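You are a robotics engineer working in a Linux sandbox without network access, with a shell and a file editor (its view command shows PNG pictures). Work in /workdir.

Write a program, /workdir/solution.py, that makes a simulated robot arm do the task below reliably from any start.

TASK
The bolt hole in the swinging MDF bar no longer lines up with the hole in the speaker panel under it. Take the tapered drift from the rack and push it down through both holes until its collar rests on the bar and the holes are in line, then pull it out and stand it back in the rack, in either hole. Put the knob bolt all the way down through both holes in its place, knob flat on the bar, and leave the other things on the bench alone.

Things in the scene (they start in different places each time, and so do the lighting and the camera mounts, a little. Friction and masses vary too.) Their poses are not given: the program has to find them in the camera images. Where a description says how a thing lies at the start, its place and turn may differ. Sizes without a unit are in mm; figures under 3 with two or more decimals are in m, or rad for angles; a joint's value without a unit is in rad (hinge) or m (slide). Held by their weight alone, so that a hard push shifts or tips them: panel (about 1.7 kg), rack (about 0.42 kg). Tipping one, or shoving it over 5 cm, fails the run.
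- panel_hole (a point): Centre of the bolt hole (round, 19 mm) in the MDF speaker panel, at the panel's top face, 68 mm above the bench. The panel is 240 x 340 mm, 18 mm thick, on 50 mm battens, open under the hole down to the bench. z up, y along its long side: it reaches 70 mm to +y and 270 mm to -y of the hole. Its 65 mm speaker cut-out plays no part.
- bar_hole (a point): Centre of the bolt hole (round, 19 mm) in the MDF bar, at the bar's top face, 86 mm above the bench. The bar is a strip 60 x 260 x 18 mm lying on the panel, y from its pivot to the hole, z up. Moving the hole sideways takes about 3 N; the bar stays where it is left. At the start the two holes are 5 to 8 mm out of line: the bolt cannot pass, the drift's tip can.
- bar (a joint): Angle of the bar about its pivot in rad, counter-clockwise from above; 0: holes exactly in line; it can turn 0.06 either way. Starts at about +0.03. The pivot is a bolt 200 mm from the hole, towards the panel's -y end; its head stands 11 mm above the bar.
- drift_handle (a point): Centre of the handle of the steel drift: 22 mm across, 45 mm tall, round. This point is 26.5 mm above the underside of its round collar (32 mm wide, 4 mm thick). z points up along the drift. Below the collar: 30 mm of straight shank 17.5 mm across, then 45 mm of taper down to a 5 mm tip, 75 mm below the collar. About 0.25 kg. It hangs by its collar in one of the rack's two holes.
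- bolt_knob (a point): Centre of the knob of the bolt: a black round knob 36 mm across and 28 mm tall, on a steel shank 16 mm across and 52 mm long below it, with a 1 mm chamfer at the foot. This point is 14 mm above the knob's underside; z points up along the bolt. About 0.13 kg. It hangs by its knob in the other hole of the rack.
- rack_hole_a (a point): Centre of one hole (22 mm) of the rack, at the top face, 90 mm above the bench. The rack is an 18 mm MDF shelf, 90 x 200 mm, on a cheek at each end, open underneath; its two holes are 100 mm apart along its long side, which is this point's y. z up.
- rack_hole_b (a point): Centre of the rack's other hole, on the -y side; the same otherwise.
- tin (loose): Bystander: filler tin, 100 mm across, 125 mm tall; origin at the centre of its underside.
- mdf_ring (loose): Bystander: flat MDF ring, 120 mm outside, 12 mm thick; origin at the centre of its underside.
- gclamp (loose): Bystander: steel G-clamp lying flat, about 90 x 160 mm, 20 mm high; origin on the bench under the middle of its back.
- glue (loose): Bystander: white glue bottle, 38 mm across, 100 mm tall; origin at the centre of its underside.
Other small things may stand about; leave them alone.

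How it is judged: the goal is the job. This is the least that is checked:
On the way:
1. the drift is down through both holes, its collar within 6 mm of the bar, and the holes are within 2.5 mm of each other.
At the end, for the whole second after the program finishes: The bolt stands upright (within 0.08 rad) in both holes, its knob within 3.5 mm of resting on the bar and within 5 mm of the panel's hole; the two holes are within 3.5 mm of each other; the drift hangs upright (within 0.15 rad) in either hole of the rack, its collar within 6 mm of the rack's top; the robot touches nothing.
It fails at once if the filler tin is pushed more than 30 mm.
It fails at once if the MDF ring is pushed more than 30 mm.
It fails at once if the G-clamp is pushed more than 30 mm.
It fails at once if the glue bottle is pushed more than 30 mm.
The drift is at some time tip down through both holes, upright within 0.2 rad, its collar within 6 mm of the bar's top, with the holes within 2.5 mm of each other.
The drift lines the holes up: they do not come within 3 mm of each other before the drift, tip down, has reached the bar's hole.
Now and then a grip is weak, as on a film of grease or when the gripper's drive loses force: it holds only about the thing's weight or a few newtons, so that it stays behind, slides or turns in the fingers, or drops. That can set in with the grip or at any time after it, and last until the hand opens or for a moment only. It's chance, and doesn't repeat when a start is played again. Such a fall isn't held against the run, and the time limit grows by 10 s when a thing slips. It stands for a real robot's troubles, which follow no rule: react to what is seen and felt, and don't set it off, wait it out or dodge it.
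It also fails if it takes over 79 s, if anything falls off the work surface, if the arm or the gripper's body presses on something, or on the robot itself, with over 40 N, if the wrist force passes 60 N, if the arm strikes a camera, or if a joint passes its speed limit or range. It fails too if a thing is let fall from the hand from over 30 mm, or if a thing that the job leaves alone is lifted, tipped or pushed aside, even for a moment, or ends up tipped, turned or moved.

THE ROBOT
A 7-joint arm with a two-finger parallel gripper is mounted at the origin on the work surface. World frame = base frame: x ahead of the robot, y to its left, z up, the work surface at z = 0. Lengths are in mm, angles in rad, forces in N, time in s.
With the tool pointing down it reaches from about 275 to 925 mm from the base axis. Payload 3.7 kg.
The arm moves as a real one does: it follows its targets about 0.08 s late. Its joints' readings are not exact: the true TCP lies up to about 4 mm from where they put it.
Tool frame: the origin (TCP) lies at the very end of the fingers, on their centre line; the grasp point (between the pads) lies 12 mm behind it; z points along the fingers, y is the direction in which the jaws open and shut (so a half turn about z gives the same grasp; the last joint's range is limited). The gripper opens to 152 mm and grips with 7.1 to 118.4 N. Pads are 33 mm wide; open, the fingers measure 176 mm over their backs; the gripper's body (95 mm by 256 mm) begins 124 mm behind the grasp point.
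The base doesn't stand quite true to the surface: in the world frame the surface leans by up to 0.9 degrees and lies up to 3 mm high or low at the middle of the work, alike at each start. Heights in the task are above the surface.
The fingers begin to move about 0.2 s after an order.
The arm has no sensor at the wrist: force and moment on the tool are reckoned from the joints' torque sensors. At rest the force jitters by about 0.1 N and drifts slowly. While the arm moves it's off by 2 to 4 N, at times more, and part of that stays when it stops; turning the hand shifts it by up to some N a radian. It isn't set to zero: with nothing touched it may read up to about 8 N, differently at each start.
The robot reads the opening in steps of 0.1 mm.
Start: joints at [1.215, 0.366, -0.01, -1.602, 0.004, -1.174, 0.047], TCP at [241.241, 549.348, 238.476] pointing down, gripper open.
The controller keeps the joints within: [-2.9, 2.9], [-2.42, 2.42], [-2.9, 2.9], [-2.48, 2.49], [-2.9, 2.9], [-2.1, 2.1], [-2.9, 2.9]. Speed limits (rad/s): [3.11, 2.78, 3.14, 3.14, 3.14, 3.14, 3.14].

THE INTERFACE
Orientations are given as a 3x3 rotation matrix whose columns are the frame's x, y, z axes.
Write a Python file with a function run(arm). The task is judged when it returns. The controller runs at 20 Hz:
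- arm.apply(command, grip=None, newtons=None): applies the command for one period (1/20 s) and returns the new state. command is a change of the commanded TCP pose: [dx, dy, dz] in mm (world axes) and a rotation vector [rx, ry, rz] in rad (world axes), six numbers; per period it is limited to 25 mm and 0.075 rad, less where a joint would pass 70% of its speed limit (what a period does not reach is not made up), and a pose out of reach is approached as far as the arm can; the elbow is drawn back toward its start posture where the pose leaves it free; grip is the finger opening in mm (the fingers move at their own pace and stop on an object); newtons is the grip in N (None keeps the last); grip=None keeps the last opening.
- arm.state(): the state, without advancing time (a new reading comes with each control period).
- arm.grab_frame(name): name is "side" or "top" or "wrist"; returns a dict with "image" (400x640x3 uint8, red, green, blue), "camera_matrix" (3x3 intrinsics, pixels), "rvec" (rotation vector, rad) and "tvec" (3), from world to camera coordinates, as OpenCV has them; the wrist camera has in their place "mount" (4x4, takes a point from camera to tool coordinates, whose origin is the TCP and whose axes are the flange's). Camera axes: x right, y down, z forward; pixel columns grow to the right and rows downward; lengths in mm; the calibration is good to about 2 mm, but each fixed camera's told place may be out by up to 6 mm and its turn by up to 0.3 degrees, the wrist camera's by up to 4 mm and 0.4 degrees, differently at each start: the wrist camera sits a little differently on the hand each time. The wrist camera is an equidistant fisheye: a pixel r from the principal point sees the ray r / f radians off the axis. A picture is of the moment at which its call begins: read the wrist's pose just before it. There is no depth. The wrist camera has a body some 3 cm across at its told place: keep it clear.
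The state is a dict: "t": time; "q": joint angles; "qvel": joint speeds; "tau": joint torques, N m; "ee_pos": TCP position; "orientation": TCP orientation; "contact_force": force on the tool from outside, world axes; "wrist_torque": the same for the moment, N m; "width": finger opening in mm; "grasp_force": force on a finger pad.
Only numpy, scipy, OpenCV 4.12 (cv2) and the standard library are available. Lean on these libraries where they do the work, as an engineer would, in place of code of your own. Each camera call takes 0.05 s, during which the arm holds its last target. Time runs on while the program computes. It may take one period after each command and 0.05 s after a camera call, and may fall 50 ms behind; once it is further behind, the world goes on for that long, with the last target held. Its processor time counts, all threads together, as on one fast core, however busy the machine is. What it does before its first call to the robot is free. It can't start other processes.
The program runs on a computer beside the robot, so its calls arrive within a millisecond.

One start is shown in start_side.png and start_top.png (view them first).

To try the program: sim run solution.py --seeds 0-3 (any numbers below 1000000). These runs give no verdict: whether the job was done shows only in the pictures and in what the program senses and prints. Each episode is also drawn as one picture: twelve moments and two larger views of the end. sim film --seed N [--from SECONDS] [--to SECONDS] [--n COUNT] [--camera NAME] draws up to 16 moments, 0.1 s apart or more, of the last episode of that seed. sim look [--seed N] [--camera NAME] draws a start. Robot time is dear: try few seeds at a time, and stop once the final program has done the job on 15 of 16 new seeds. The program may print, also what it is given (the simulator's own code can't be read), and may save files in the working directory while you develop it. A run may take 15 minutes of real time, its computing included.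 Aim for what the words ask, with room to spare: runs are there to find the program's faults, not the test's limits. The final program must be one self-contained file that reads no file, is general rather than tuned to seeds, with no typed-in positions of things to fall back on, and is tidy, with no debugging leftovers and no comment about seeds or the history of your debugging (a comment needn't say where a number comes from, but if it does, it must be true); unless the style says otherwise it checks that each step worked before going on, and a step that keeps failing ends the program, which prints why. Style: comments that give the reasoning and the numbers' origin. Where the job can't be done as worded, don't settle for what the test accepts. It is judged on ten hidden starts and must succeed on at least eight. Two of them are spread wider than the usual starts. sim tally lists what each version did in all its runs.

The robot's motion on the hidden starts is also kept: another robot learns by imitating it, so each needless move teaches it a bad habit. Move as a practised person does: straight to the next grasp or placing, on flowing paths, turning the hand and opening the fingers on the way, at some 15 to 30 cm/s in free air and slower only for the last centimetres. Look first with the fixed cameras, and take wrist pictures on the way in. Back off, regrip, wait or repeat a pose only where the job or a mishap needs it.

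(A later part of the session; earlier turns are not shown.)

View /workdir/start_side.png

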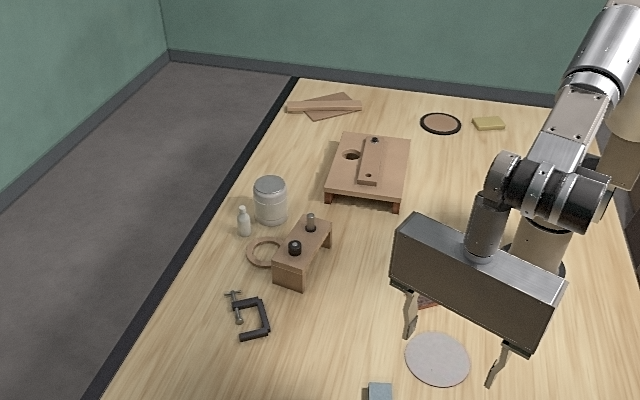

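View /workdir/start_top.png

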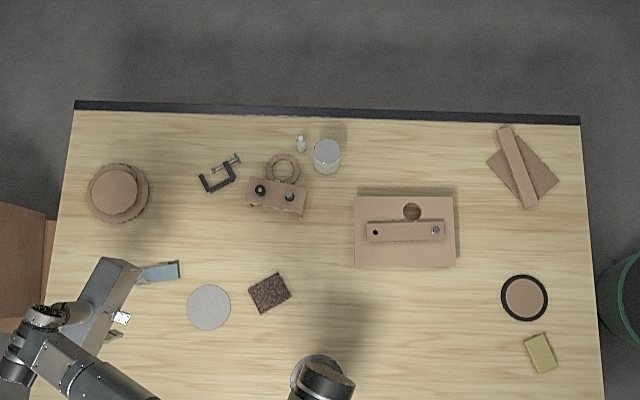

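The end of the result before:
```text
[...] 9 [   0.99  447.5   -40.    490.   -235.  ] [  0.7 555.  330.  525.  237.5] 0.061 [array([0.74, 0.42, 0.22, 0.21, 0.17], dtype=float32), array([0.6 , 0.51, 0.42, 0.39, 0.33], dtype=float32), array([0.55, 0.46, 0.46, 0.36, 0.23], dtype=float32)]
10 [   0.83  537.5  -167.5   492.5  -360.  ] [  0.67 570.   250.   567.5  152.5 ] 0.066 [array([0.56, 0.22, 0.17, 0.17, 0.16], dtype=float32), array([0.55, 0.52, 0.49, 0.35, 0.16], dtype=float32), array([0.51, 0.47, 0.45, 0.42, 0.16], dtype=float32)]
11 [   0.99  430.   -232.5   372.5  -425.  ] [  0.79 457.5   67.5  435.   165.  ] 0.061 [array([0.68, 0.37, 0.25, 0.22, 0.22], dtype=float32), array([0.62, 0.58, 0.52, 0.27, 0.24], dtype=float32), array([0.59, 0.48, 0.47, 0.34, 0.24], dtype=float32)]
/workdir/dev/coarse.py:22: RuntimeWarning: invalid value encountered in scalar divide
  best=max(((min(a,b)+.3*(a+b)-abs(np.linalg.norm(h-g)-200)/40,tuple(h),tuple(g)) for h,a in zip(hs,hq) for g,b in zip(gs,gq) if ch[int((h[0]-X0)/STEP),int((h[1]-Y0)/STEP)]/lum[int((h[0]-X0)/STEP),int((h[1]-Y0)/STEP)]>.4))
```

```bash
cd /workdir; (sed '/__main__/,$d' dev/coarse.py | sed 's/ if ch\[.*>\.4))/))/'; cat <<'E'
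from scipy.spatial.transform import Rotation as Rot
def down(y): return np.array([[np.cos(y),np.sin(y),0],[np.sin(y),-np.cos(y),0],[0,0,-1.]])
def run(arm):
    top=arm.grab_frame('top'); a,b,_=find(top)
    hole=np.array(a[1]);t=sorted([np.array(b[1]),np.array(b[2])],key=lambda p:-p[1])
    s=arm.state(); c={'p':s['ee_pos'].copy(),'R':s['orientation'].copy()}; log=[];fr=[]
    def snap():
        s=arm.state();fr.append((s,arm.grab_frame('wrist')))
    def go(p,R,T,grip=None,every=0):
        p0,R0=c['p'].copy(),c['R'].copy();rv=Rot.from_matrix(R@R0.T).as_rotvec();n=int(T*20);u0=0
        for k in range(1,n+1):
            x=k/n;u=x*x*(3-2*x)
            s=arm.apply(np.r_[(np.array(p)-p0)*(u-u0),rv*(u-u0)],grip=grip);u0=u
            log.append((s,p0+(np.array(p)-p0)*u))
            if every and k%every==0:snap()
        c['p'],c['R']=np.array(p,float),R
    R=down(0.2)
    snap()
    go([*t[0],200],R,2,60,every=8);go([*t[0],200],R,.3);snap()
    go([*t[0],150],R,.6);go([*t[0],150],R,.3);snap()
    go([*t[1],150],R,.8);go([*t[1],150],R,.3);snap()
    go([*t[1],190],R,.5)
    go([*hole,190],R,1.8,22,every=6);go([*hole,190],R,.3);snap()
    go([*hole,190],R,.6,36);snap()
    n='data/e%d.pkl'%int(hole[0]);pickle.dump((fr,log,hole,t,a),open('/workdir/'+n,'wb'));print(n)
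E
) > dev/ex1.py; sim run dev/ex1.py --seeds 0-1;  sim run dev/ex1.py --seeds 10
```

```text
seed 0: ran (9.8 s, 0.1 s of it while the program computed)
  peaks (forces smoothed over 0.04 s; joint_speed as a share of its limit): {'wrist_N': 4.39, 'joint_speed': 0.2}
  printed:
    data/e547.pkl
seed 1: ran (9.78 s, 0.08 s of it while the program computed)
  peaks (forces smoothed over 0.04 s; joint_speed as a share of its limit): {'wrist_N': 4.43, 'joint_speed': 0.14}
  printed:
    data/e585.pkl
seed 0 drawn, picture: /workdir/pics/film_14_0.png
seed 1 drawn, picture: /workdir/pics/film_14_1.png
2 run
seed 10: ran (9.7 s)
  peaks (forces smoothed over 0.04 s; joint_speed as a share of its limit): {'wrist_N': 4.69, 'joint_speed': 0.16}
  printed:
    data/e537.pkl
seed 10 drawn, picture: /workdir/pics/film_15_10.png
1 run
```

```bash
cd /workdir; cat > dev/v3.py <<'E'
import pickle,cv2,numpy as np
fr,log,*_=pickle.load(open('data/e547.pkl','rb'));print(len(fr))
ims=[f['image'][...,::-1] for s,f in fr[1:]]
ims=ims+[ims[0]*0]*3
cv2.imwrite('pics/a.png',np.vstack([np.hstack(ims[i:i+3]) for i in range(0,15,3)]))
rows=[]
for n in (547,585,537):
    fr,*_=pickle.load(open(f'data/e{n}.pkl','rb'))
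    rows.append(np.hstack([cv2.resize(fr[k][1]['image'][150:290,235:370,::-1],None,fx=3.5,fy=3.5,interpolation=cv2.INTER_CUBIC) for k in (6,7,8,-1)]))
cv2.imwrite('pics/b.png',np.vstack(rows))
np.set_printoptions(precision=2,suppress=True,linewidth=200)
for s,p in log[::3]:print(round(s['t'],2),p,s['ee_pos']-p,s['contact_force'],s['wrist_torque'],s['width'])
E
python3 dev/v3.py
```

View /workdir/pics/a.png

View /workdir/pics/b.png

```text
17
0.25 [241.51 548.48 237.7 ] [-0.54  0.47  0.06] [ 1.47  1.1  -1.94] [ 0.13 -0.33 -0.09] 152.424
0.4 [249.13 541.9  236.71] [-7.47  6.67  1.07] [-0.13  1.57 -1.59] [ 0.17 -0.14 -0.06] 152.424
0.55 [264.63 528.54 234.7 ] [-10.62  10.11   1.73] [-0.31  3.08 -2.67] [ 0.41 -0.09 -0.11] 127.94800000000001
0.75 [286.52 509.66 231.87] [-9.98  9.54  2.43] [-0.65  3.89 -2.29] [ 0.49 -0.07 -0.12] 83.172
0.9 [313.33 486.53 228.39] [-13.82  12.64   2.59] [ 1.34  2.77 -2.52] [ 0.35 -0.35 -0.14] 61.48
1.05 [343.59 460.44 224.47] [-14.1   12.85   3.14] [ 2.08  1.69 -3.84] [ 0.13 -0.47 -0.14] 60.088
1.25 [375.81 432.64 220.3 ] [-15.6   14.92   5.92] [ 0.37  1.95 -1.58] [ 0.15 -0.2  -0.09] 59.971999999999994
1.4 [408.53 404.43 216.06] [-15.84  14.89   8.28] [ 2.56  2.66 -1.63] [ 0.31 -0.45 -0.15] 59.971999999999994
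1.6 [440.26 377.06 211.95] [-11.98   3.42   3.5 ] [ 3.2  -0.26 -4.26] [-0.1  -0.62 -0.18] 59.971999999999994
1.75 [469.53 351.81 208.16] [-17.75  11.36   3.62] [ 2.1   1.87 -3.86] [ 0.07 -0.4  -0.11] 59.971999999999994
1.9 [494.87 329.96 204.88] [-14.92   8.47   2.94] [ 4.04 -1.75 -2.57] [-0.4  -0.68 -0.16] 59.971999999999994
2.1 [514.79 312.78 202.29] [-9.52  5.51  2.17] [ 1.51  0.43 -3.45] [-0.16 -0.34 -0.13] 59.971999999999994
2.25 [527.83 301.53 200.61] [-5.1   5.43  2.04] [ 3.65 -0.89 -1.91] [-0.25 -0.58 -0.14] 59.971999999999994
2.4 [532.5 297.5 200. ] [ 1.35 -1.11  0.9 ] [ 4.67 -1.26 -3.28] [-0.31 -0.71 -0.17] 59.971999999999994
2.6 [532.5 297.5 200. ] [ 0.76  0.82 -0.19] [ 4.93 -1.37 -3.07] [-0.4  -0.85 -0.25] 59.971999999999994
2.75 [532.5 297.5 200. ] [ 0.97  2.44 -1.06] [ 3.96 -1.94 -2.71] [-0.49 -0.7  -0.2 ] 59.971999999999994
2.95 [532.5  297.5  192.19] [1.15 1.74 5.37] [ 4.74 -1.1   0.23] [-0.25 -0.82 -0.24] 59.971999999999994
3.1 [532.5 297.5 175. ] [ 0.91  1.44 13.39] [ 4.27 -1.24 -1.05] [-0.32 -0.73 -0.22] 59.971999999999994
3.25 [532.5  297.5  157.81] [ 0.98  1.18 13.5 ] [ 4.49 -1.21 -1.01] [-0.28 -0.75 -0.22] 59.971999999999994
3.4 [532.5 297.5 150. ] [-0.13  0.39  3.94] [ 2.97 -0.44 -3.04] [-0.16 -0.51 -0.14] 59.971999999999994
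3.55 [532.5 297.5 150. ] [-0.05  0.21 -0.02] [ 2.78  0.5  -1.74] [ 0.01 -0.47 -0.13] 59.971999999999994
3.7 [532.5 297.5 150. ] [ 0.08  0.2  -0.89] [ 3.55 -0.44 -2.37] [-0.2  -0.61 -0.17] 59.971999999999994
3.9 [532.73 288.5  150.  ] [-0.63  6.72 -2.83] [ 4.28  0.98 -2.58] [-0.03 -0.74 -0.22] 59.971999999999994
4.05 [533.29 266.65 150.  ] [-1.21 12.62 -2.66] [ 3.96  1.49 -3.58] [ 0.05 -0.69 -0.19] 59.971999999999994
4.2 [533.98 239.66 150.  ] [-0.96 15.18 -0.33] [ 4.29  0.31 -1.8 ] [-0.06 -0.73 -0.2 ] 59.971999999999994
4.35 [534.61 215.23 150.  ] [-0.81 13.76  0.56] [ 3.97 -1.87 -4.37] [-0.53 -0.68 -0.19] 59.971999999999994
4.5 [534.97 201.09 150.  ] [-0.01  5.74  0.86] [ 4.03 -2.55 -2.47] [-0.5  -0.68 -0.2 ] 59.971999999999994
4.65 [535. 200. 150.] [ 0.84 -1.86  1.03] [ 3.16 -1.26 -2.98] [-0.34 -0.53 -0.15] 59.971999999999994
4.8 [535. 200. 150.] [ 1.13 -2.92  0.93] [ 3.61 -0.61 -3.03] [-0.24 -0.61 -0.17] 59.971999999999994
5.0 [535.   200.   154.16] [ 0.61 -0.15 -3.08] [ 3.06 -1.18 -4.5 ] [-0.41 -0.52 -0.16] 59.971999999999994
5.15 [535. 200. 170.] [ -3.47  -1.49 -11.73] [ 1.58 -1.89 -4.14] [-0.41 -0.38 -0.15] 59.971999999999994
5.3 [535.   200.   185.84] [-1.42 -0.54 -7.65] [ 5.56  0.23 -3.81] [-0.2  -0.94 -0.25] 59.971999999999994
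5.45 [535.03 199.13 190.  ] [0.5  1.25 1.12] [ 4.19 -1.66 -1.4 ] [-0.47 -0.7  -0.2 ] 59.971999999999994
5.6 [535.43 186.88 190.  ] [1.57 9.58 1.99] [ 3.04  2.14 -2.74] [ 0.15 -0.54 -0.16] 59.971999999999994
5.8 [536.23 162.24 190.  ] [ 0.6  12.58  2.26] [ 3.33  1.89 -2.99] [ 0.06 -0.58 -0.17] 26.912
5.95 [537.36 127.85 190.  ] [-0.49 21.53  1.3 ] [ 4.44  1.29 -2.99] [-0.   -0.77 -0.22] 22.156
6.15 [538.71  86.39 190.  ] [ 0.19 13.99  2.02] [ 4.69  1.56 -1.57] [ 0.14 -0.83 -0.25] 22.04
6.3 [540.21  40.49 190.  ] [ 0.3  24.23  1.78] [ 3.41  1.15 -2.55] [ 0.03 -0.59 -0.16] 22.04
6.5 [541.77  -7.17 190.  ] [ 0.01 13.5   2.3 ] [ 3.28 -1.61 -2.22] [-0.39 -0.56 -0.17] 22.04
6.65 [543.3  -53.95 190.  ] [-2.79 24.06  2.35] [ 5.68  0.14 -2.91] [-0.16 -0.95 -0.25] 22.04
6.85 [544.71 -97.19 190.  ] [-2.68 11.34  3.87] [ 3.74 -0.07 -2.61] [-0.11 -0.65 -0.22] 22.04
7.0 [ 545.92 -134.23  190.  ] [-2.09 17.61  3.81] [ 3.94 -0.48 -3.33] [-0.27 -0.64 -0.18] 22.04
7.2 [ 546.84 -162.41  190.  ] [-2.66  5.1   3.34] [ 5.06  1.1  -3.2 ] [ 0.05 -0.85 -0.23] 22.04
7.35 [ 547.39 -179.09  190.  ] [-2.12  4.32  2.94] [ 4.42 -1.9  -2.09] [-0.38 -0.74 -0.21] 22.04
7.55 [ 547.5 -182.5  190. ] [-0.73 -1.36  0.79] [ 5.17  0.38 -2.31] [-0.03 -0.88 -0.25] 22.04
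7.7 [ 547.5 -182.5  190. ] [0.55 1.18 0.26] [ 4.84 -0.27 -2.92] [-0.23 -0.82 -0.24] 22.04
7.9 [ 547.5 -182.5  190. ] [ 1.72  2.76 -0.33] [ 4.95 -0.86 -1.93] [-0.29 -0.84 -0.25] 22.04
8.05 [ 547.5 -182.5  190. ] [ 1.71  1.19 -0.44] [ 4.82 -0.41 -1.92] [-0.2  -0.83 -0.24] 22.04
8.2 [ 547.5 -182.5  190. ] [ 2.06  0.48 -0.68] [ 4.46 -0.66 -1.8 ] [-0.23 -0.76 -0.21] 34.916000000000004
8.35 [ 547.5 -182.5  190. ] [2.24 0.11 0.39] [ 4.03 -1.76 -1.53] [-0.4  -0.68 -0.19] 35.96
```

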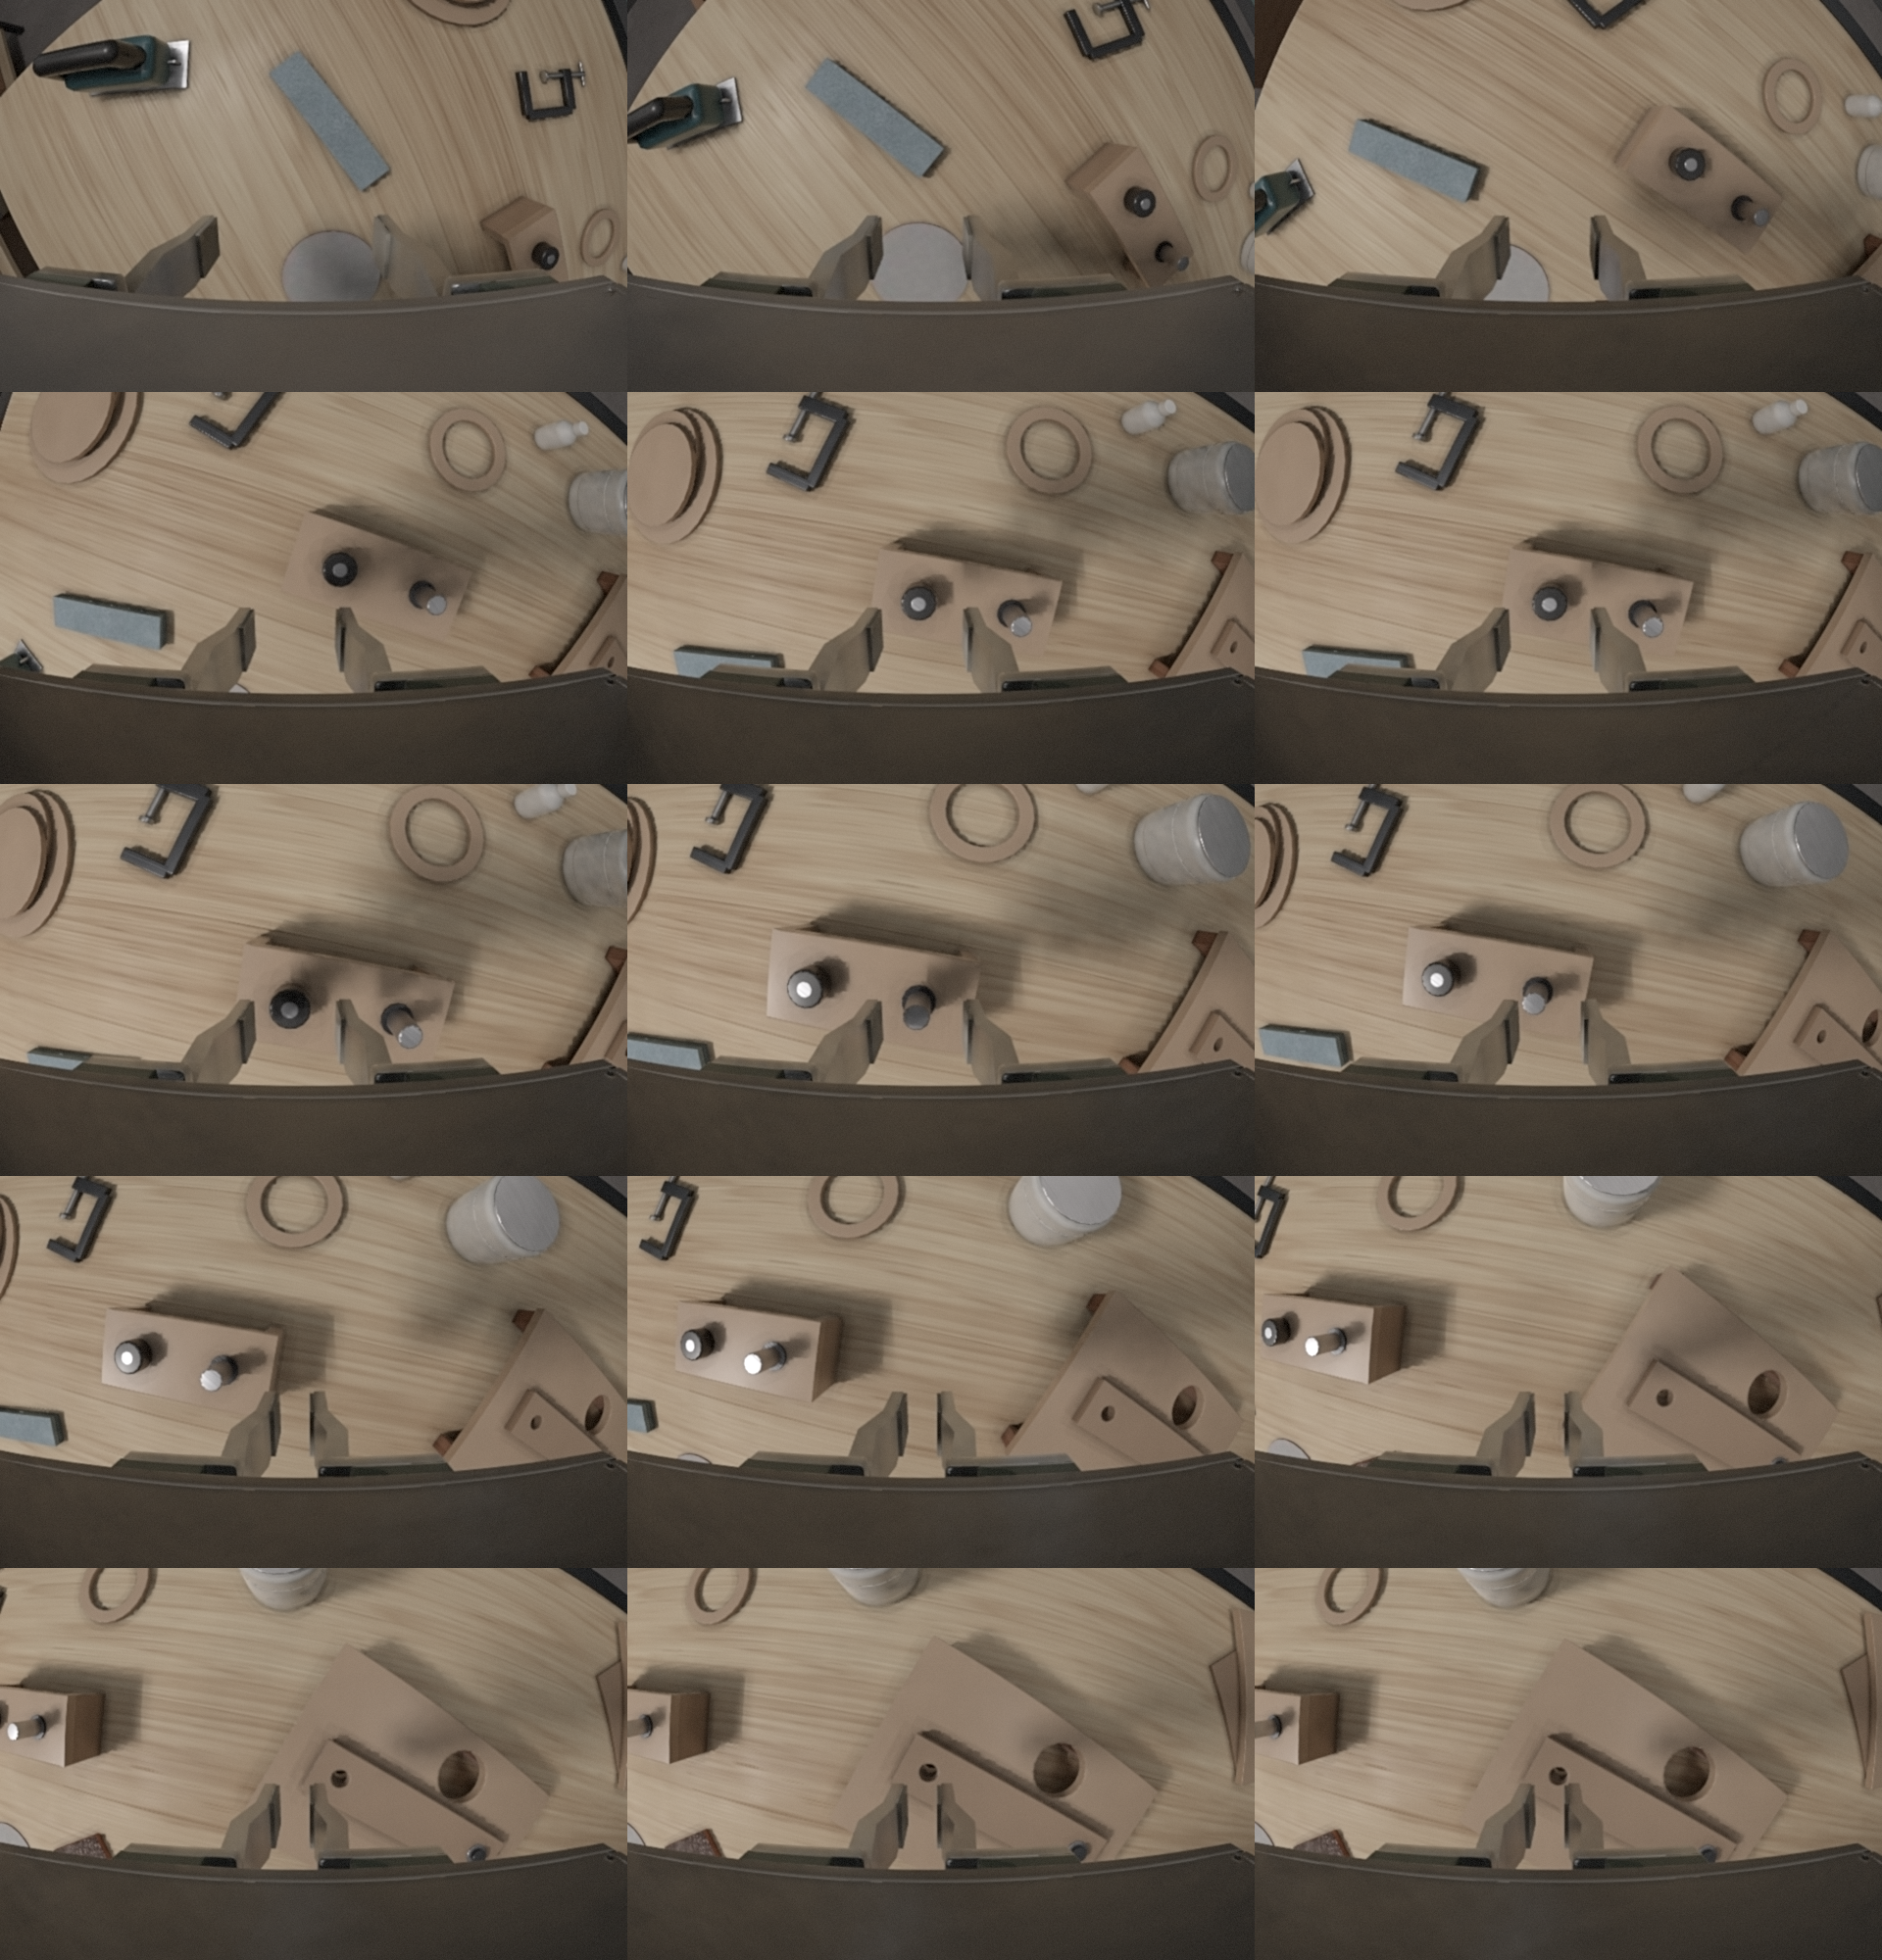

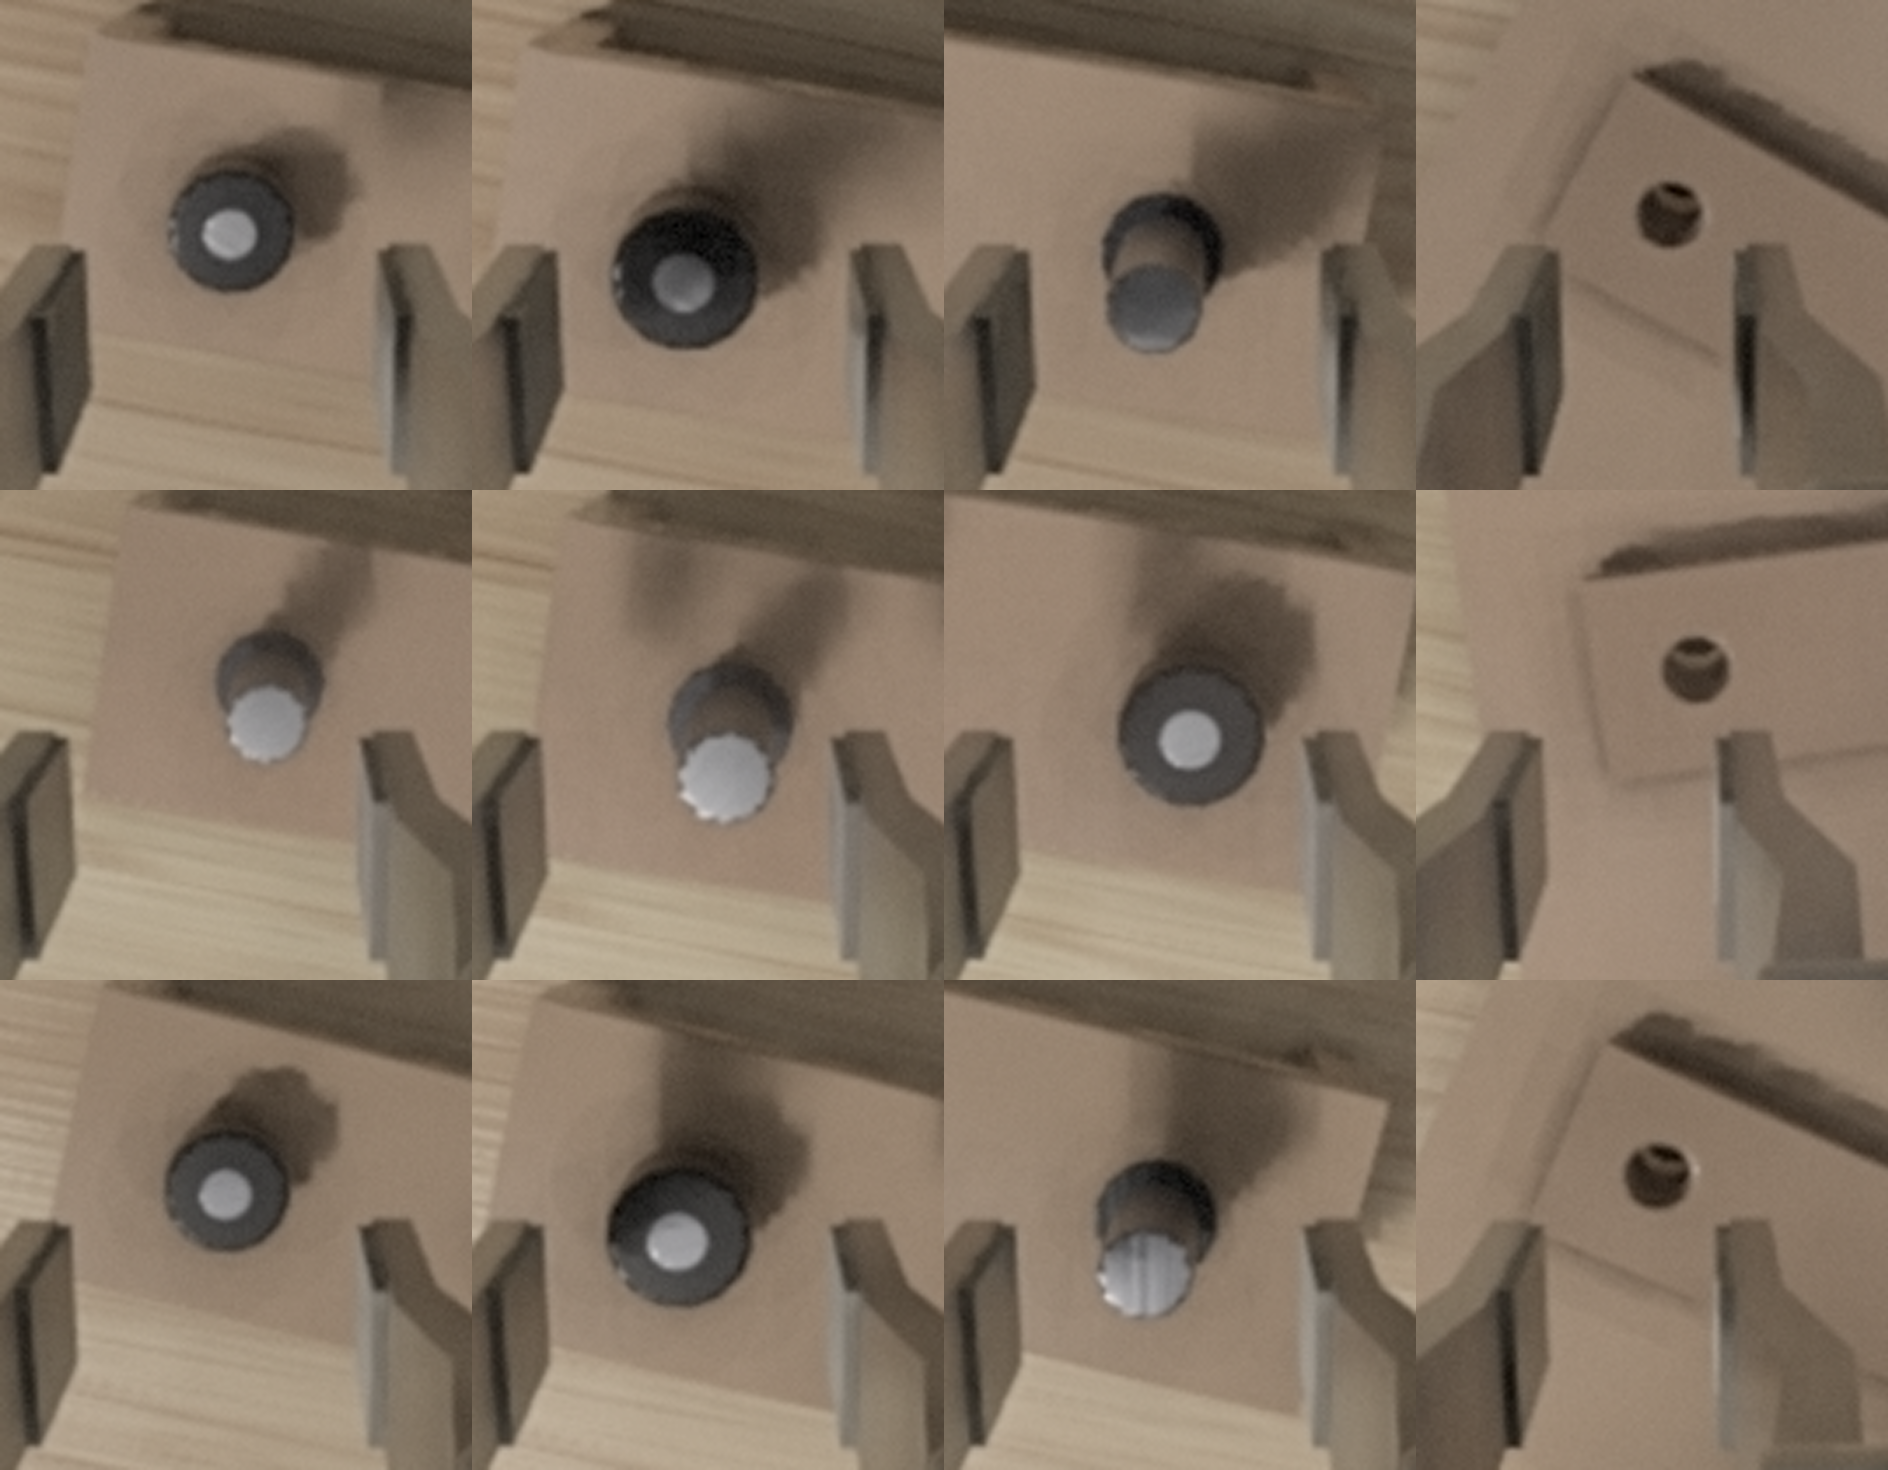

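```bash
cd /workdir; cat > dev/v4.py <<'E'
import pickle,cv2,numpy as np
from scipy.spatial.transform import Rotation as Rot
def down(y): return np.array([[np.cos(y),np.sin(y),0],[np.sin(y),-np.cos(y),0],[0,0,-1.]])
np.set_printoptions(precision=2,suppress=True,linewidth=200)
for n in (585,):
  fr,log,*_=pickle.load(open(f'data/e{n}.pkl','rb'))
  for s,p in log[34:92]+log[-26:]:print(round(s['t'],2),p,s['ee_pos']-p,Rot.from_matrix(s['orientation']@down(.2).T).as_rotvec()*1000,s['contact_force'],s['qvel']*100)
rows=[]
for i in (0,1,3,5,6,7,9,10):
    d=pickle.load(open(f'data/s{i}.pkl','rb'))['wrist']['image']
    rows.append(cv2.resize(np.hstack([d[205:295,150:215,::-1],d[205:295,385:440,::-1]]),None,fx=4,fy=4,interpolation=cv2.INTER_CUBIC))
cv2.imwrite('pics/a.png',np.vstack([np.hstack(rows[:4]),np.hstack(rows[4:])]))
E
python3 dev/v4.py
```

View /workdir/pics/a.png

```text
2.13 [589.36 344.19 201.62] [-9.77  4.88  1.87] [ 0.57 -2.8  64.6 ] [-4.93 -0.59 -0.89] [-22.71  12.3   -0.05  22.03   0.01  -6.99  15.66]
2.18 [594.81 340.99 201.06] [-7.71  3.8   2.45] [ 0.33 -4.26 46.38] [-3.52 -2.2  -0.38] [-23.21  13.01  -0.09  20.7    0.01  -5.96  14.93]
2.23 [599.16 338.43 200.61] [-5.28  1.9   2.44] [-0.28 -4.93 29.07] [-1.34 -2.97 -0.13] [-21.57  11.92   1.1   16.95  -0.06  -5.62  13.51]
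2.28 [602.36 336.55 200.27] [-3.28  0.29  1.92] [-0.53 -4.31 14.8 ] [-3.46 -2.25 -0.54] [-18.29   9.68   4.89  12.91  -0.12  -4.68  11.73]
2.33 [604.33 335.39 200.07] [-1.75 -0.5   1.21] [ 0.08 -2.94  4.48] [-1.8  -2.89 -0.98] [-14.6    6.52   7.7    8.79   0.09  -3.31   9.56]
2.38 [605. 335. 200.] [-0.45 -0.65  0.54] [ 1.54 -1.37 -2.1 ] [-2.37 -0.94 -1.26] [-10.6    3.25   9.23   4.63   0.04  -1.66   7.27]
2.48 [605. 335. 200.] [-0.11  0.79 -0.15] [ 4.83  1.35 -5.43] [-3.98 -0.9  -0.44] [-1.91  0.09  6.18 -0.2  -2.58 -0.74  2.79]
2.53 [605. 335. 200.] [-0.15  1.18 -0.35] [ 3.79  1.37 -4.09] [-4.2  -1.93 -0.79] [-2.16 -0.07  7.02  0.08 -7.4   0.01  3.24]
2.58 [605. 335. 200.] [-0.03  1.51 -0.6 ] [ 2.53  1.18 -2.55] [-3.35 -1.79 -0.89] [-3.11 -0.07  8.22 -0.04 -6.7   0.14  3.41]
2.63 [605. 335. 200.] [ 0.1   1.89 -0.87] [ 1.68  1.16 -1.28] [-3.65 -1.3  -0.79] [-3.73  0.08  8.36  0.01 -6.23  0.09  3.46]
2.68 [605. 335. 200.] [ 0.29  2.16 -1.14] [ 0.98  1.2  -0.38] [-3.57 -2.08 -0.91] [-4.09 -0.    8.03 -0.12 -5.95 -0.09  3.38]
2.73 [605. 335. 200.] [ 0.56  2.29 -1.39] [0.37 1.23 0.14] [-4.12 -1.36 -1.31] [-4.36  0.03  7.72 -0.02 -5.53  0.11  3.29]
2.83 [605.   335.   199.02] [ 1.02  2.32 -0.8 ] [-0.36  1.42  0.7 ] [-4.   -0.93 -1.14] [-2.34 -0.02  3.51  0.02 -2.74  0.    1.94]
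2.88 [605.  335.  196.3] [1.24 2.09 1.85] [-0.81  1.31  0.52] [-2.6  -1.03  0.12] [-3.2  -1.24  4.74 -2.24 -3.93  0.05  2.29]
2.93 [605.   335.   192.19] [0.63 1.37 5.03] [-1.74  2.31  0.41] [-4.47 -2.11  1.05] [-3.75 -0.7   5.95 -8.97 -3.51  8.84  2.14]
2.98 [605.   335.   187.04] [0.6  1.14 7.64] [-1.11  1.22  0.26] [-3.11 -2.12  0.27] [ -3.82   0.06   6.47 -13.92  -2.78  18.73   1.9 ]
3.03 [605.   335.   181.19] [ 0.7   1.14 10.15] [ 0.41 -0.89  0.17] [-1.29 -1.3   0.56] [ -3.75   0.14   6.5  -16.66  -2.57  22.57   1.58]
3.08 [605. 335. 175.] [ 0.79  1.19 12.67] [ 2.26 -3.39  0.13] [-3.94 -2.    0.39] [ -3.71   0.03   6.24 -17.53  -2.22  24.56   1.37]
3.13 [605.   335.   168.81] [ 0.98  1.24 14.96] [ 4.13 -6.1   0.06] [-2.39 -1.26  1.85] [ -3.39   2.09   5.81 -17.08  -2.23  25.36   1.26]
3.18 [605.   335.   162.96] [ 1.2   1.26 15.79] [ 5.15 -7.8  -0.02] [-3.34 -2.23  1.2 ] [ -3.37   6.41   5.71 -16.38  -2.01  25.1    1.29]
3.23 [605.   335.   157.81] [ 1.17  1.15 14.74] [ 4.99 -7.75 -0.09] [-2.25 -2.43 -0.26] [ -3.38   9.57   5.68 -15.46  -2.02  23.32   1.32]
3.28 [605.  335.  153.7] [ 0.9   0.98 12.25] [ 4.11 -6.44 -0.13] [-2.49 -1.62 -0.06] [ -3.36  10.69   5.81 -13.52  -2.17  20.12   1.55]
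3.33 [605.   335.   150.98] [0.47 0.72 8.78] [ 2.78 -4.44 -0.15] [-4.24 -1.48 -1.43] [ -3.36   9.67   5.7  -10.72  -2.44  15.76   1.78]
3.38 [605. 335. 150.] [0.04 0.5  4.87] [ 1.48 -2.48 -0.11] [-3.62 -2.29 -0.47] [-3.36  7.05  5.63 -7.46 -2.91 10.37  2.17]
3.43 [605. 335. 150.] [-0.24  0.3   1.81] [ 0.43 -0.97 -0.12] [-2.15 -1.39 -1.2 ] [-3.27  3.46  5.5  -3.8  -3.34  4.66  2.43]
3.48 [605. 335. 150.] [-0.27  0.23  0.57] [-0.09 -0.36 -0.08] [-1.93 -1.43 -0.42] [-3.23  0.37  5.3  -1.3  -3.59  1.7   2.59]
3.53 [605. 335. 150.] [-0.02  0.29  0.33] [-0.2  -0.56 -0.04] [-1.02 -0.72 -0.6 ] [-3.14  0.14  4.98 -0.28 -3.65  0.85  2.62]
3.58 [605. 335. 150.] [0.22 0.35 0.11] [-0.31 -0.66 -0.07] [-1.31 -0.44 -0.28] [-3.13  0.09  4.88 -0.63 -3.4   0.57  2.58]
3.63 [605. 335. 150.] [ 0.25  0.33 -0.23] [-0.57 -0.38 -0.06] [-1.39 -1.41 -0.83] [-3.   -0.02  4.97 -1.08 -3.35  0.32  2.58]
3.68 [605. 335. 150.] [ 0.18  0.28 -0.61] [-0.89  0.08 -0.09] [-2.05 -1.07 -1.08] [-3.   -0.03  4.95 -1.18 -3.26  0.36  2.54]
3.78 [605.   333.88 150.  ] [-0.06  1.38 -1.26] [-1.17  1.    0.2 ] [-2.55  0.19 -1.5 ] [-1.78 -0.13  2.5  -1.3  -1.37  0.76  0.26]
3.83 [605.  330.7 150. ] [-0.14  4.02 -1.81] [-1.48  1.45  0.24] [-2.93  0.54 -1.13] [-4.09  0.01  2.9  -4.18 -1.92  2.47 -0.01]
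3.88 [605.   325.77 150.  ] [-0.45  7.04 -3.11] [-2.26  2.8  -1.25] [-2.38  0.13  0.69] [-8.02 -1.29  2.95 -9.5  -1.46  4.5  -0.09]
3.93 [605.   319.38 150.  ] [-0.95  9.68 -4.28] [-2.95  4.34 -0.71] [-1.1   0.97 -0.44] [-12.16  -5.85   2.1  -14.55  -1.33   5.97 -13.24]
3.98 [605.   311.81 150.  ] [-1.26 11.61 -4.58] [-3.23  5.01  0.17] [-3.68  0.09 -1.07] [-15.82 -10.54   0.56 -17.86  -1.1    7.27 -16.93]
4.03 [605.   303.36 150.  ] [-1.2  12.88 -4.01] [-3.    4.51  0.5 ] [-3.05  1.57 -1.57] [-19.   -13.81  -0.02 -20.19  -1.03   8.51 -20.18]
4.08 [605.   294.33 150.  ] [-0.96 13.84 -2.95] [-2.22  3.34  0.71] [-2.18  0.37 -2.74] [-21.31 -15.67  -0.03 -21.68  -0.53   9.29 -22.67]
4.13 [605. 285. 150.] [-0.71 14.53 -1.77] [-1.12  2.03  0.91] [-2.53 -1.66 -0.46] [-22.95 -16.01  -0.   -22.29  -0.21   9.69 -24.43]
4.18 [605.   275.67 150.  ] [-0.51 14.87 -0.76] [-0.04  0.9   1.12] [-1.99 -1.88 -0.76] [-23.75 -15.41   0.03 -22.36   0.     9.57 -25.36]
4.23 [605.   266.64 150.  ] [-0.39 14.8  -0.  ] [0.83 0.09 1.34] [-2.26 -1.4  -0.98] [-23.94 -14.14  -0.04 -21.4   -0.09   9.08 -25.58]
4.28 [605.   258.19 150.  ] [-0.33 14.28  0.48] [ 1.46 -0.41  1.56] [-4.14 -0.16 -0.51] [-23.46 -12.68  -0.02 -20.1   -0.05   8.44 -24.76]
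4.33 [605.   250.62 150.  ] [-0.32 13.28  0.72] [ 1.88 -0.61  1.64] [-3.68 -2.03 -0.75] [-22.2  -11.02  -0.07 -18.27  -0.04   7.59 -23.08]
4.38 [605.   244.23 150.  ] [-0.33 11.8   0.82] [ 2.18 -0.64  1.56] [-3.44 -0.82 -1.47] [-20.31  -9.4   -0.02 -15.89   0.05   6.71 -20.55]
4.43 [605.  239.3 150. ] [-0.31  9.8   0.83] [ 2.38 -0.59  1.18] [-2.59 -2.51 -1.78] [-17.57  -7.62  -0.01 -12.96   0.01   5.53 -17.02]
4.48 [605.   236.12 150.  ] [-0.22  7.08  0.83] [ 2.4  -0.6   0.24] [-1.88 -2.57 -0.98] [-14.11  -5.78  -1.22  -9.92  -0.11   4.11 -12.57]
4.53 [605. 235. 150.] [0.09 3.25 0.92] [ 1.31 -1.   -0.71] [-3.21 -2.62 -1.32] [-9.97 -3.75 -0.57 -6.37 -3.26  2.61 -7.03]
4.58 [605. 235. 150.] [0.4  0.24 1.  ] [ 0.44 -1.41 -1.67] [-3.17 -2.23 -0.27] [-5.27 -1.75  0.06 -2.87 -1.54  1.42 -2.22]
4.63 [605. 235. 150.] [ 0.69 -1.16  1.03] [-0.11 -1.78 -2.63] [-3.4  -2.36  0.22] [-1.94 -0.37  0.11 -0.83 -1.55  0.78  0.04]
4.68 [605. 235. 150.] [ 0.94 -1.79  0.99] [-0.69 -2.12 -2.85] [-3.73 -1.22 -0.58] [-0.74 -0.12  0.05 -0.35 -1.67  0.48 -0.02]
4.73 [605. 235. 150.] [ 1.13 -2.31  0.98] [-1.43 -2.42 -2.73] [-3.11 -0.56 -0.7 ] [-0.62  0.08  0.05 -0.36 -1.99  0.12 -0.04]
4.78 [605. 235. 150.] [ 1.22 -2.83  0.89] [-2.25 -2.47 -2.44] [-2.82 -1.24  0.14] [-1.28  0.06  1.96 -0.6  -2.56  0.11 -0.01]
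4.83 [605. 235. 150.] [ 1.1  -2.69  0.67] [-2.51 -2.16 -1.24] [-2.45 -1.14  0.94] [-1.61  0.01  4.24 -0.75 -1.91  0.09  0.05]
4.93 [605.   235.   151.12] [ 0.56 -1.19 -0.9 ] [-1.6  -1.19 -0.15] [-3.39 -2.29 -1.35] [-0.92 -0.98  3.81 -0.15 -0.81 -0.01  1.9 ]
4.98 [605.   235.   154.16] [ 0.62 -0.51 -3.43] [-0.89 -1.84  0.2 ] [-3.06 -3.45 -1.19] [-1.51 -3.03  4.   -0.2  -1.99 -0.11  2.28]
5.03 [605.   235.   158.64] [ 0.92 -0.05 -6.58] [ 0.02 -3.59  0.39] [-0.95 -1.44 -0.77] [-2.12 -5.86  4.25  0.24 -2.81 -3.63  2.7 ]
5.08 [605.   235.   164.08] [-0.68 -0.51 -9.72] [-0.71 -1.44  0.42] [-1.86 -0.8  -2.13] [ -2.38  -8.78   4.22   0.48  -2.84 -19.59   2.89]
5.13 [605. 235. 170.] [ -3.04  -1.35 -11.68] [-2.23  3.    0.21] [-2.93 -2.27 -2.45] [ -2.58 -10.95   3.95   8.76  -3.01 -25.39   2.9 ]
5.18 [605.   235.   175.92] [ -3.38  -1.43 -11.58] [-2.38  3.72  0.15] [-3.9  -2.21 -1.84] [ -2.59 -12.15   3.76  14.81  -3.3  -24.67   2.92]
7.03 [586.97 -26.37 190.  ] [ 1.39 13.11  0.81] [-1.27 -1.38  3.62] [-3.04 -1.95 -2.39] [-28.78  -0.93  -2.72  -1.7    0.37   0.57 -29.96]
7.08 [586.48 -33.52 190.  ] [ 1.22 11.46  0.82] [-1.37 -1.32  2.66] [-2.91 -1.92 -1.04] [-26.89  -0.53  -2.24  -1.16   1.25   0.6  -27.51]
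7.18 [586.05 -39.77 190.  ] [0.64 5.03 0.84] [-1.72 -1.24 -1.33] [-3.4  -1.35 -1.34] [-11.82  -0.03  -0.59  -0.04   0.13  -0.04 -14.43]
7.23 [585.69 -45.05 190.  ] [0.75 6.86 0.79] [-0.93 -1.25 -0.05] [-2.15 -0.28 -0.44] [-14.22  -0.     0.1   -0.04   3.16  -0.07 -17.37]
7.28 [585.39 -49.29 190.  ] [0.72 6.85 0.75] [-0.24 -1.28  0.34] [-3.59 -1.08 -0.5 ] [-16.09   0.03  -0.11  -0.02   0.11   0.01 -16.24]
7.33 [585.18 -52.41 190.  ] [0.57 5.34 0.74] [-0.28 -1.26 -0.06] [-2.69 -1.5  -0.15] [-15.05   0.14  -0.04  -0.03   0.02  -0.06 -13.3 ]
7.38 [585.05 -54.34 190.  ] [0.38 3.23 0.76] [-0.29 -1.3  -1.21] [-2.8  -3.22 -0.72] [-12.24  -0.04  -0.02   0.     0.    -0.05  -9.51]
7.43 [585. -55. 190.] [0.15 0.83 0.76] [-0.29 -1.3  -2.71] [-3.75 -1.65 -1.76] [-8.52 -0.03 -0.08  0.08 -0.03  0.04 -5.26]
7.53 [585. -55. 190.] [-0.1  -1.81  0.76] [-0.29 -1.3  -4.89] [-3.49 -0.97 -0.15] [-1.17  0.02  0.08 -0.01 -0.05 -0.02 -0.23]
7.58 [585. -55. 190.] [-0.12 -2.04  0.76] [-0.28 -1.3  -5.3 ] [-3.15 -0.75  0.04] [-0.64 -0.03  0.06  0.11 -0.05  0.06  0.03]
7.63 [585. -55. 190.] [-0.22 -1.89  0.77] [ 0.02 -1.28 -5.08] [-1.76 -1.69  0.13] [-1.03 -1.3   2.76 -1.8   0.15 -0.28  0.04]
7.68 [585. -55. 190.] [-0.49 -1.12  0.74] [ 0.86 -1.07 -4.02] [-2.08 -1.92  0.06] [-1.28 -1.43  4.37 -1.45 -0.02  0.07  0.04]
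7.73 [585. -55. 190.] [-0.47 -0.17  0.78] [ 1.8  -1.2  -2.64] [-1.72 -1.72  0.28] [-1.55 -1.18  4.74 -0.9   0.05  0.13  0.02]
7.78 [585. -55. 190.] [-0.34  0.73  0.82] [ 2.74 -1.4  -1.31] [-1.91 -2.35  0.75] [-1.7  -0.84  4.35 -0.46  0.11  0.11 -0.01]
7.88 [585. -55. 190.] [-0.1   1.86  0.78] [ 4.08 -1.56 -0.78] [-2.05 -2.85 -0.49] [-1.02 -0.06  2.2  -0.04  0.04 -0.1   1.49]
7.93 [585. -55. 190.] [0.21 2.08 0.71] [ 4.42 -2.17 -1.2 ] [-2.21 -3.02 -0.45] [-1.49 -0.09  2.51 -0.38 -0.94  1.77  1.83]
7.98 [585. -55. 190.] [0.43 1.66 0.68] [ 3.27 -2.43 -0.74] [-1.26 -3.6   0.58] [-1.88 -0.16  2.59 -0.35 -3.95  0.21  1.55]
8.03 [585. -55. 190.] [0.44 1.31 0.68] [ 2.44 -2.26 -0.49] [-1.82 -2.98  0.45] [-2.01 -0.37  2.73 -0.41 -2.56 -0.03  1.41]
8.08 [585. -55. 190.] [0.43 1.11 0.66] [ 1.96 -2.11 -0.38] [-2.15 -2.34  0.68] [-2.01 -0.4   2.72 -0.44 -2.26  0.08  1.71]
8.13 [585. -55. 190.] [0.41 0.95 0.66] [ 1.61 -2.01 -0.32] [-1.93 -2.21  0.74] [-1.95 -0.52  2.55 -0.5  -1.88  0.    1.25]
8.18 [585. -55. 190.] [0.42 0.83 0.67] [ 1.33 -1.95 -0.28] [-1.79 -2.22  0.85] [-1.73 -0.49  2.44 -0.47 -1.66  0.13  1.22]
8.23 [585. -55. 190.] [0.39 0.74 0.68] [ 1.1  -1.86 -0.2 ] [-2.01 -1.53  0.4 ] [-1.73 -0.54  2.33 -0.59 -1.49  0.09  1.11]
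8.28 [585. -55. 190.] [0.39 0.67 0.68] [ 0.92 -1.8  -0.18] [-2.51 -2.03  0.63] [-1.71 -0.5   2.29 -0.41 -1.46  0.05  1.09]
8.33 [585. -55. 190.] [0.38 0.59 0.71] [ 0.77 -1.77 -0.17] [-2.1  -2.21  0.59] [-1.58 -0.48  2.19 -0.43 -1.47 -0.06  1.08]
8.38 [585. -55. 190.] [0.36 0.55 0.7 ] [ 0.66 -1.7  -0.15] [-2.45 -2.17  0.7 ] [-1.7  -0.41  2.22 -0.51 -1.22  0.08  0.98]
8.43 [585. -55. 190.] [0.35 0.52 0.71] [ 0.57 -1.66 -0.14] [-2.58 -2.07  0.23] [-1.51 -0.44  2.18 -0.43 -1.24  0.04  1.  ]
```

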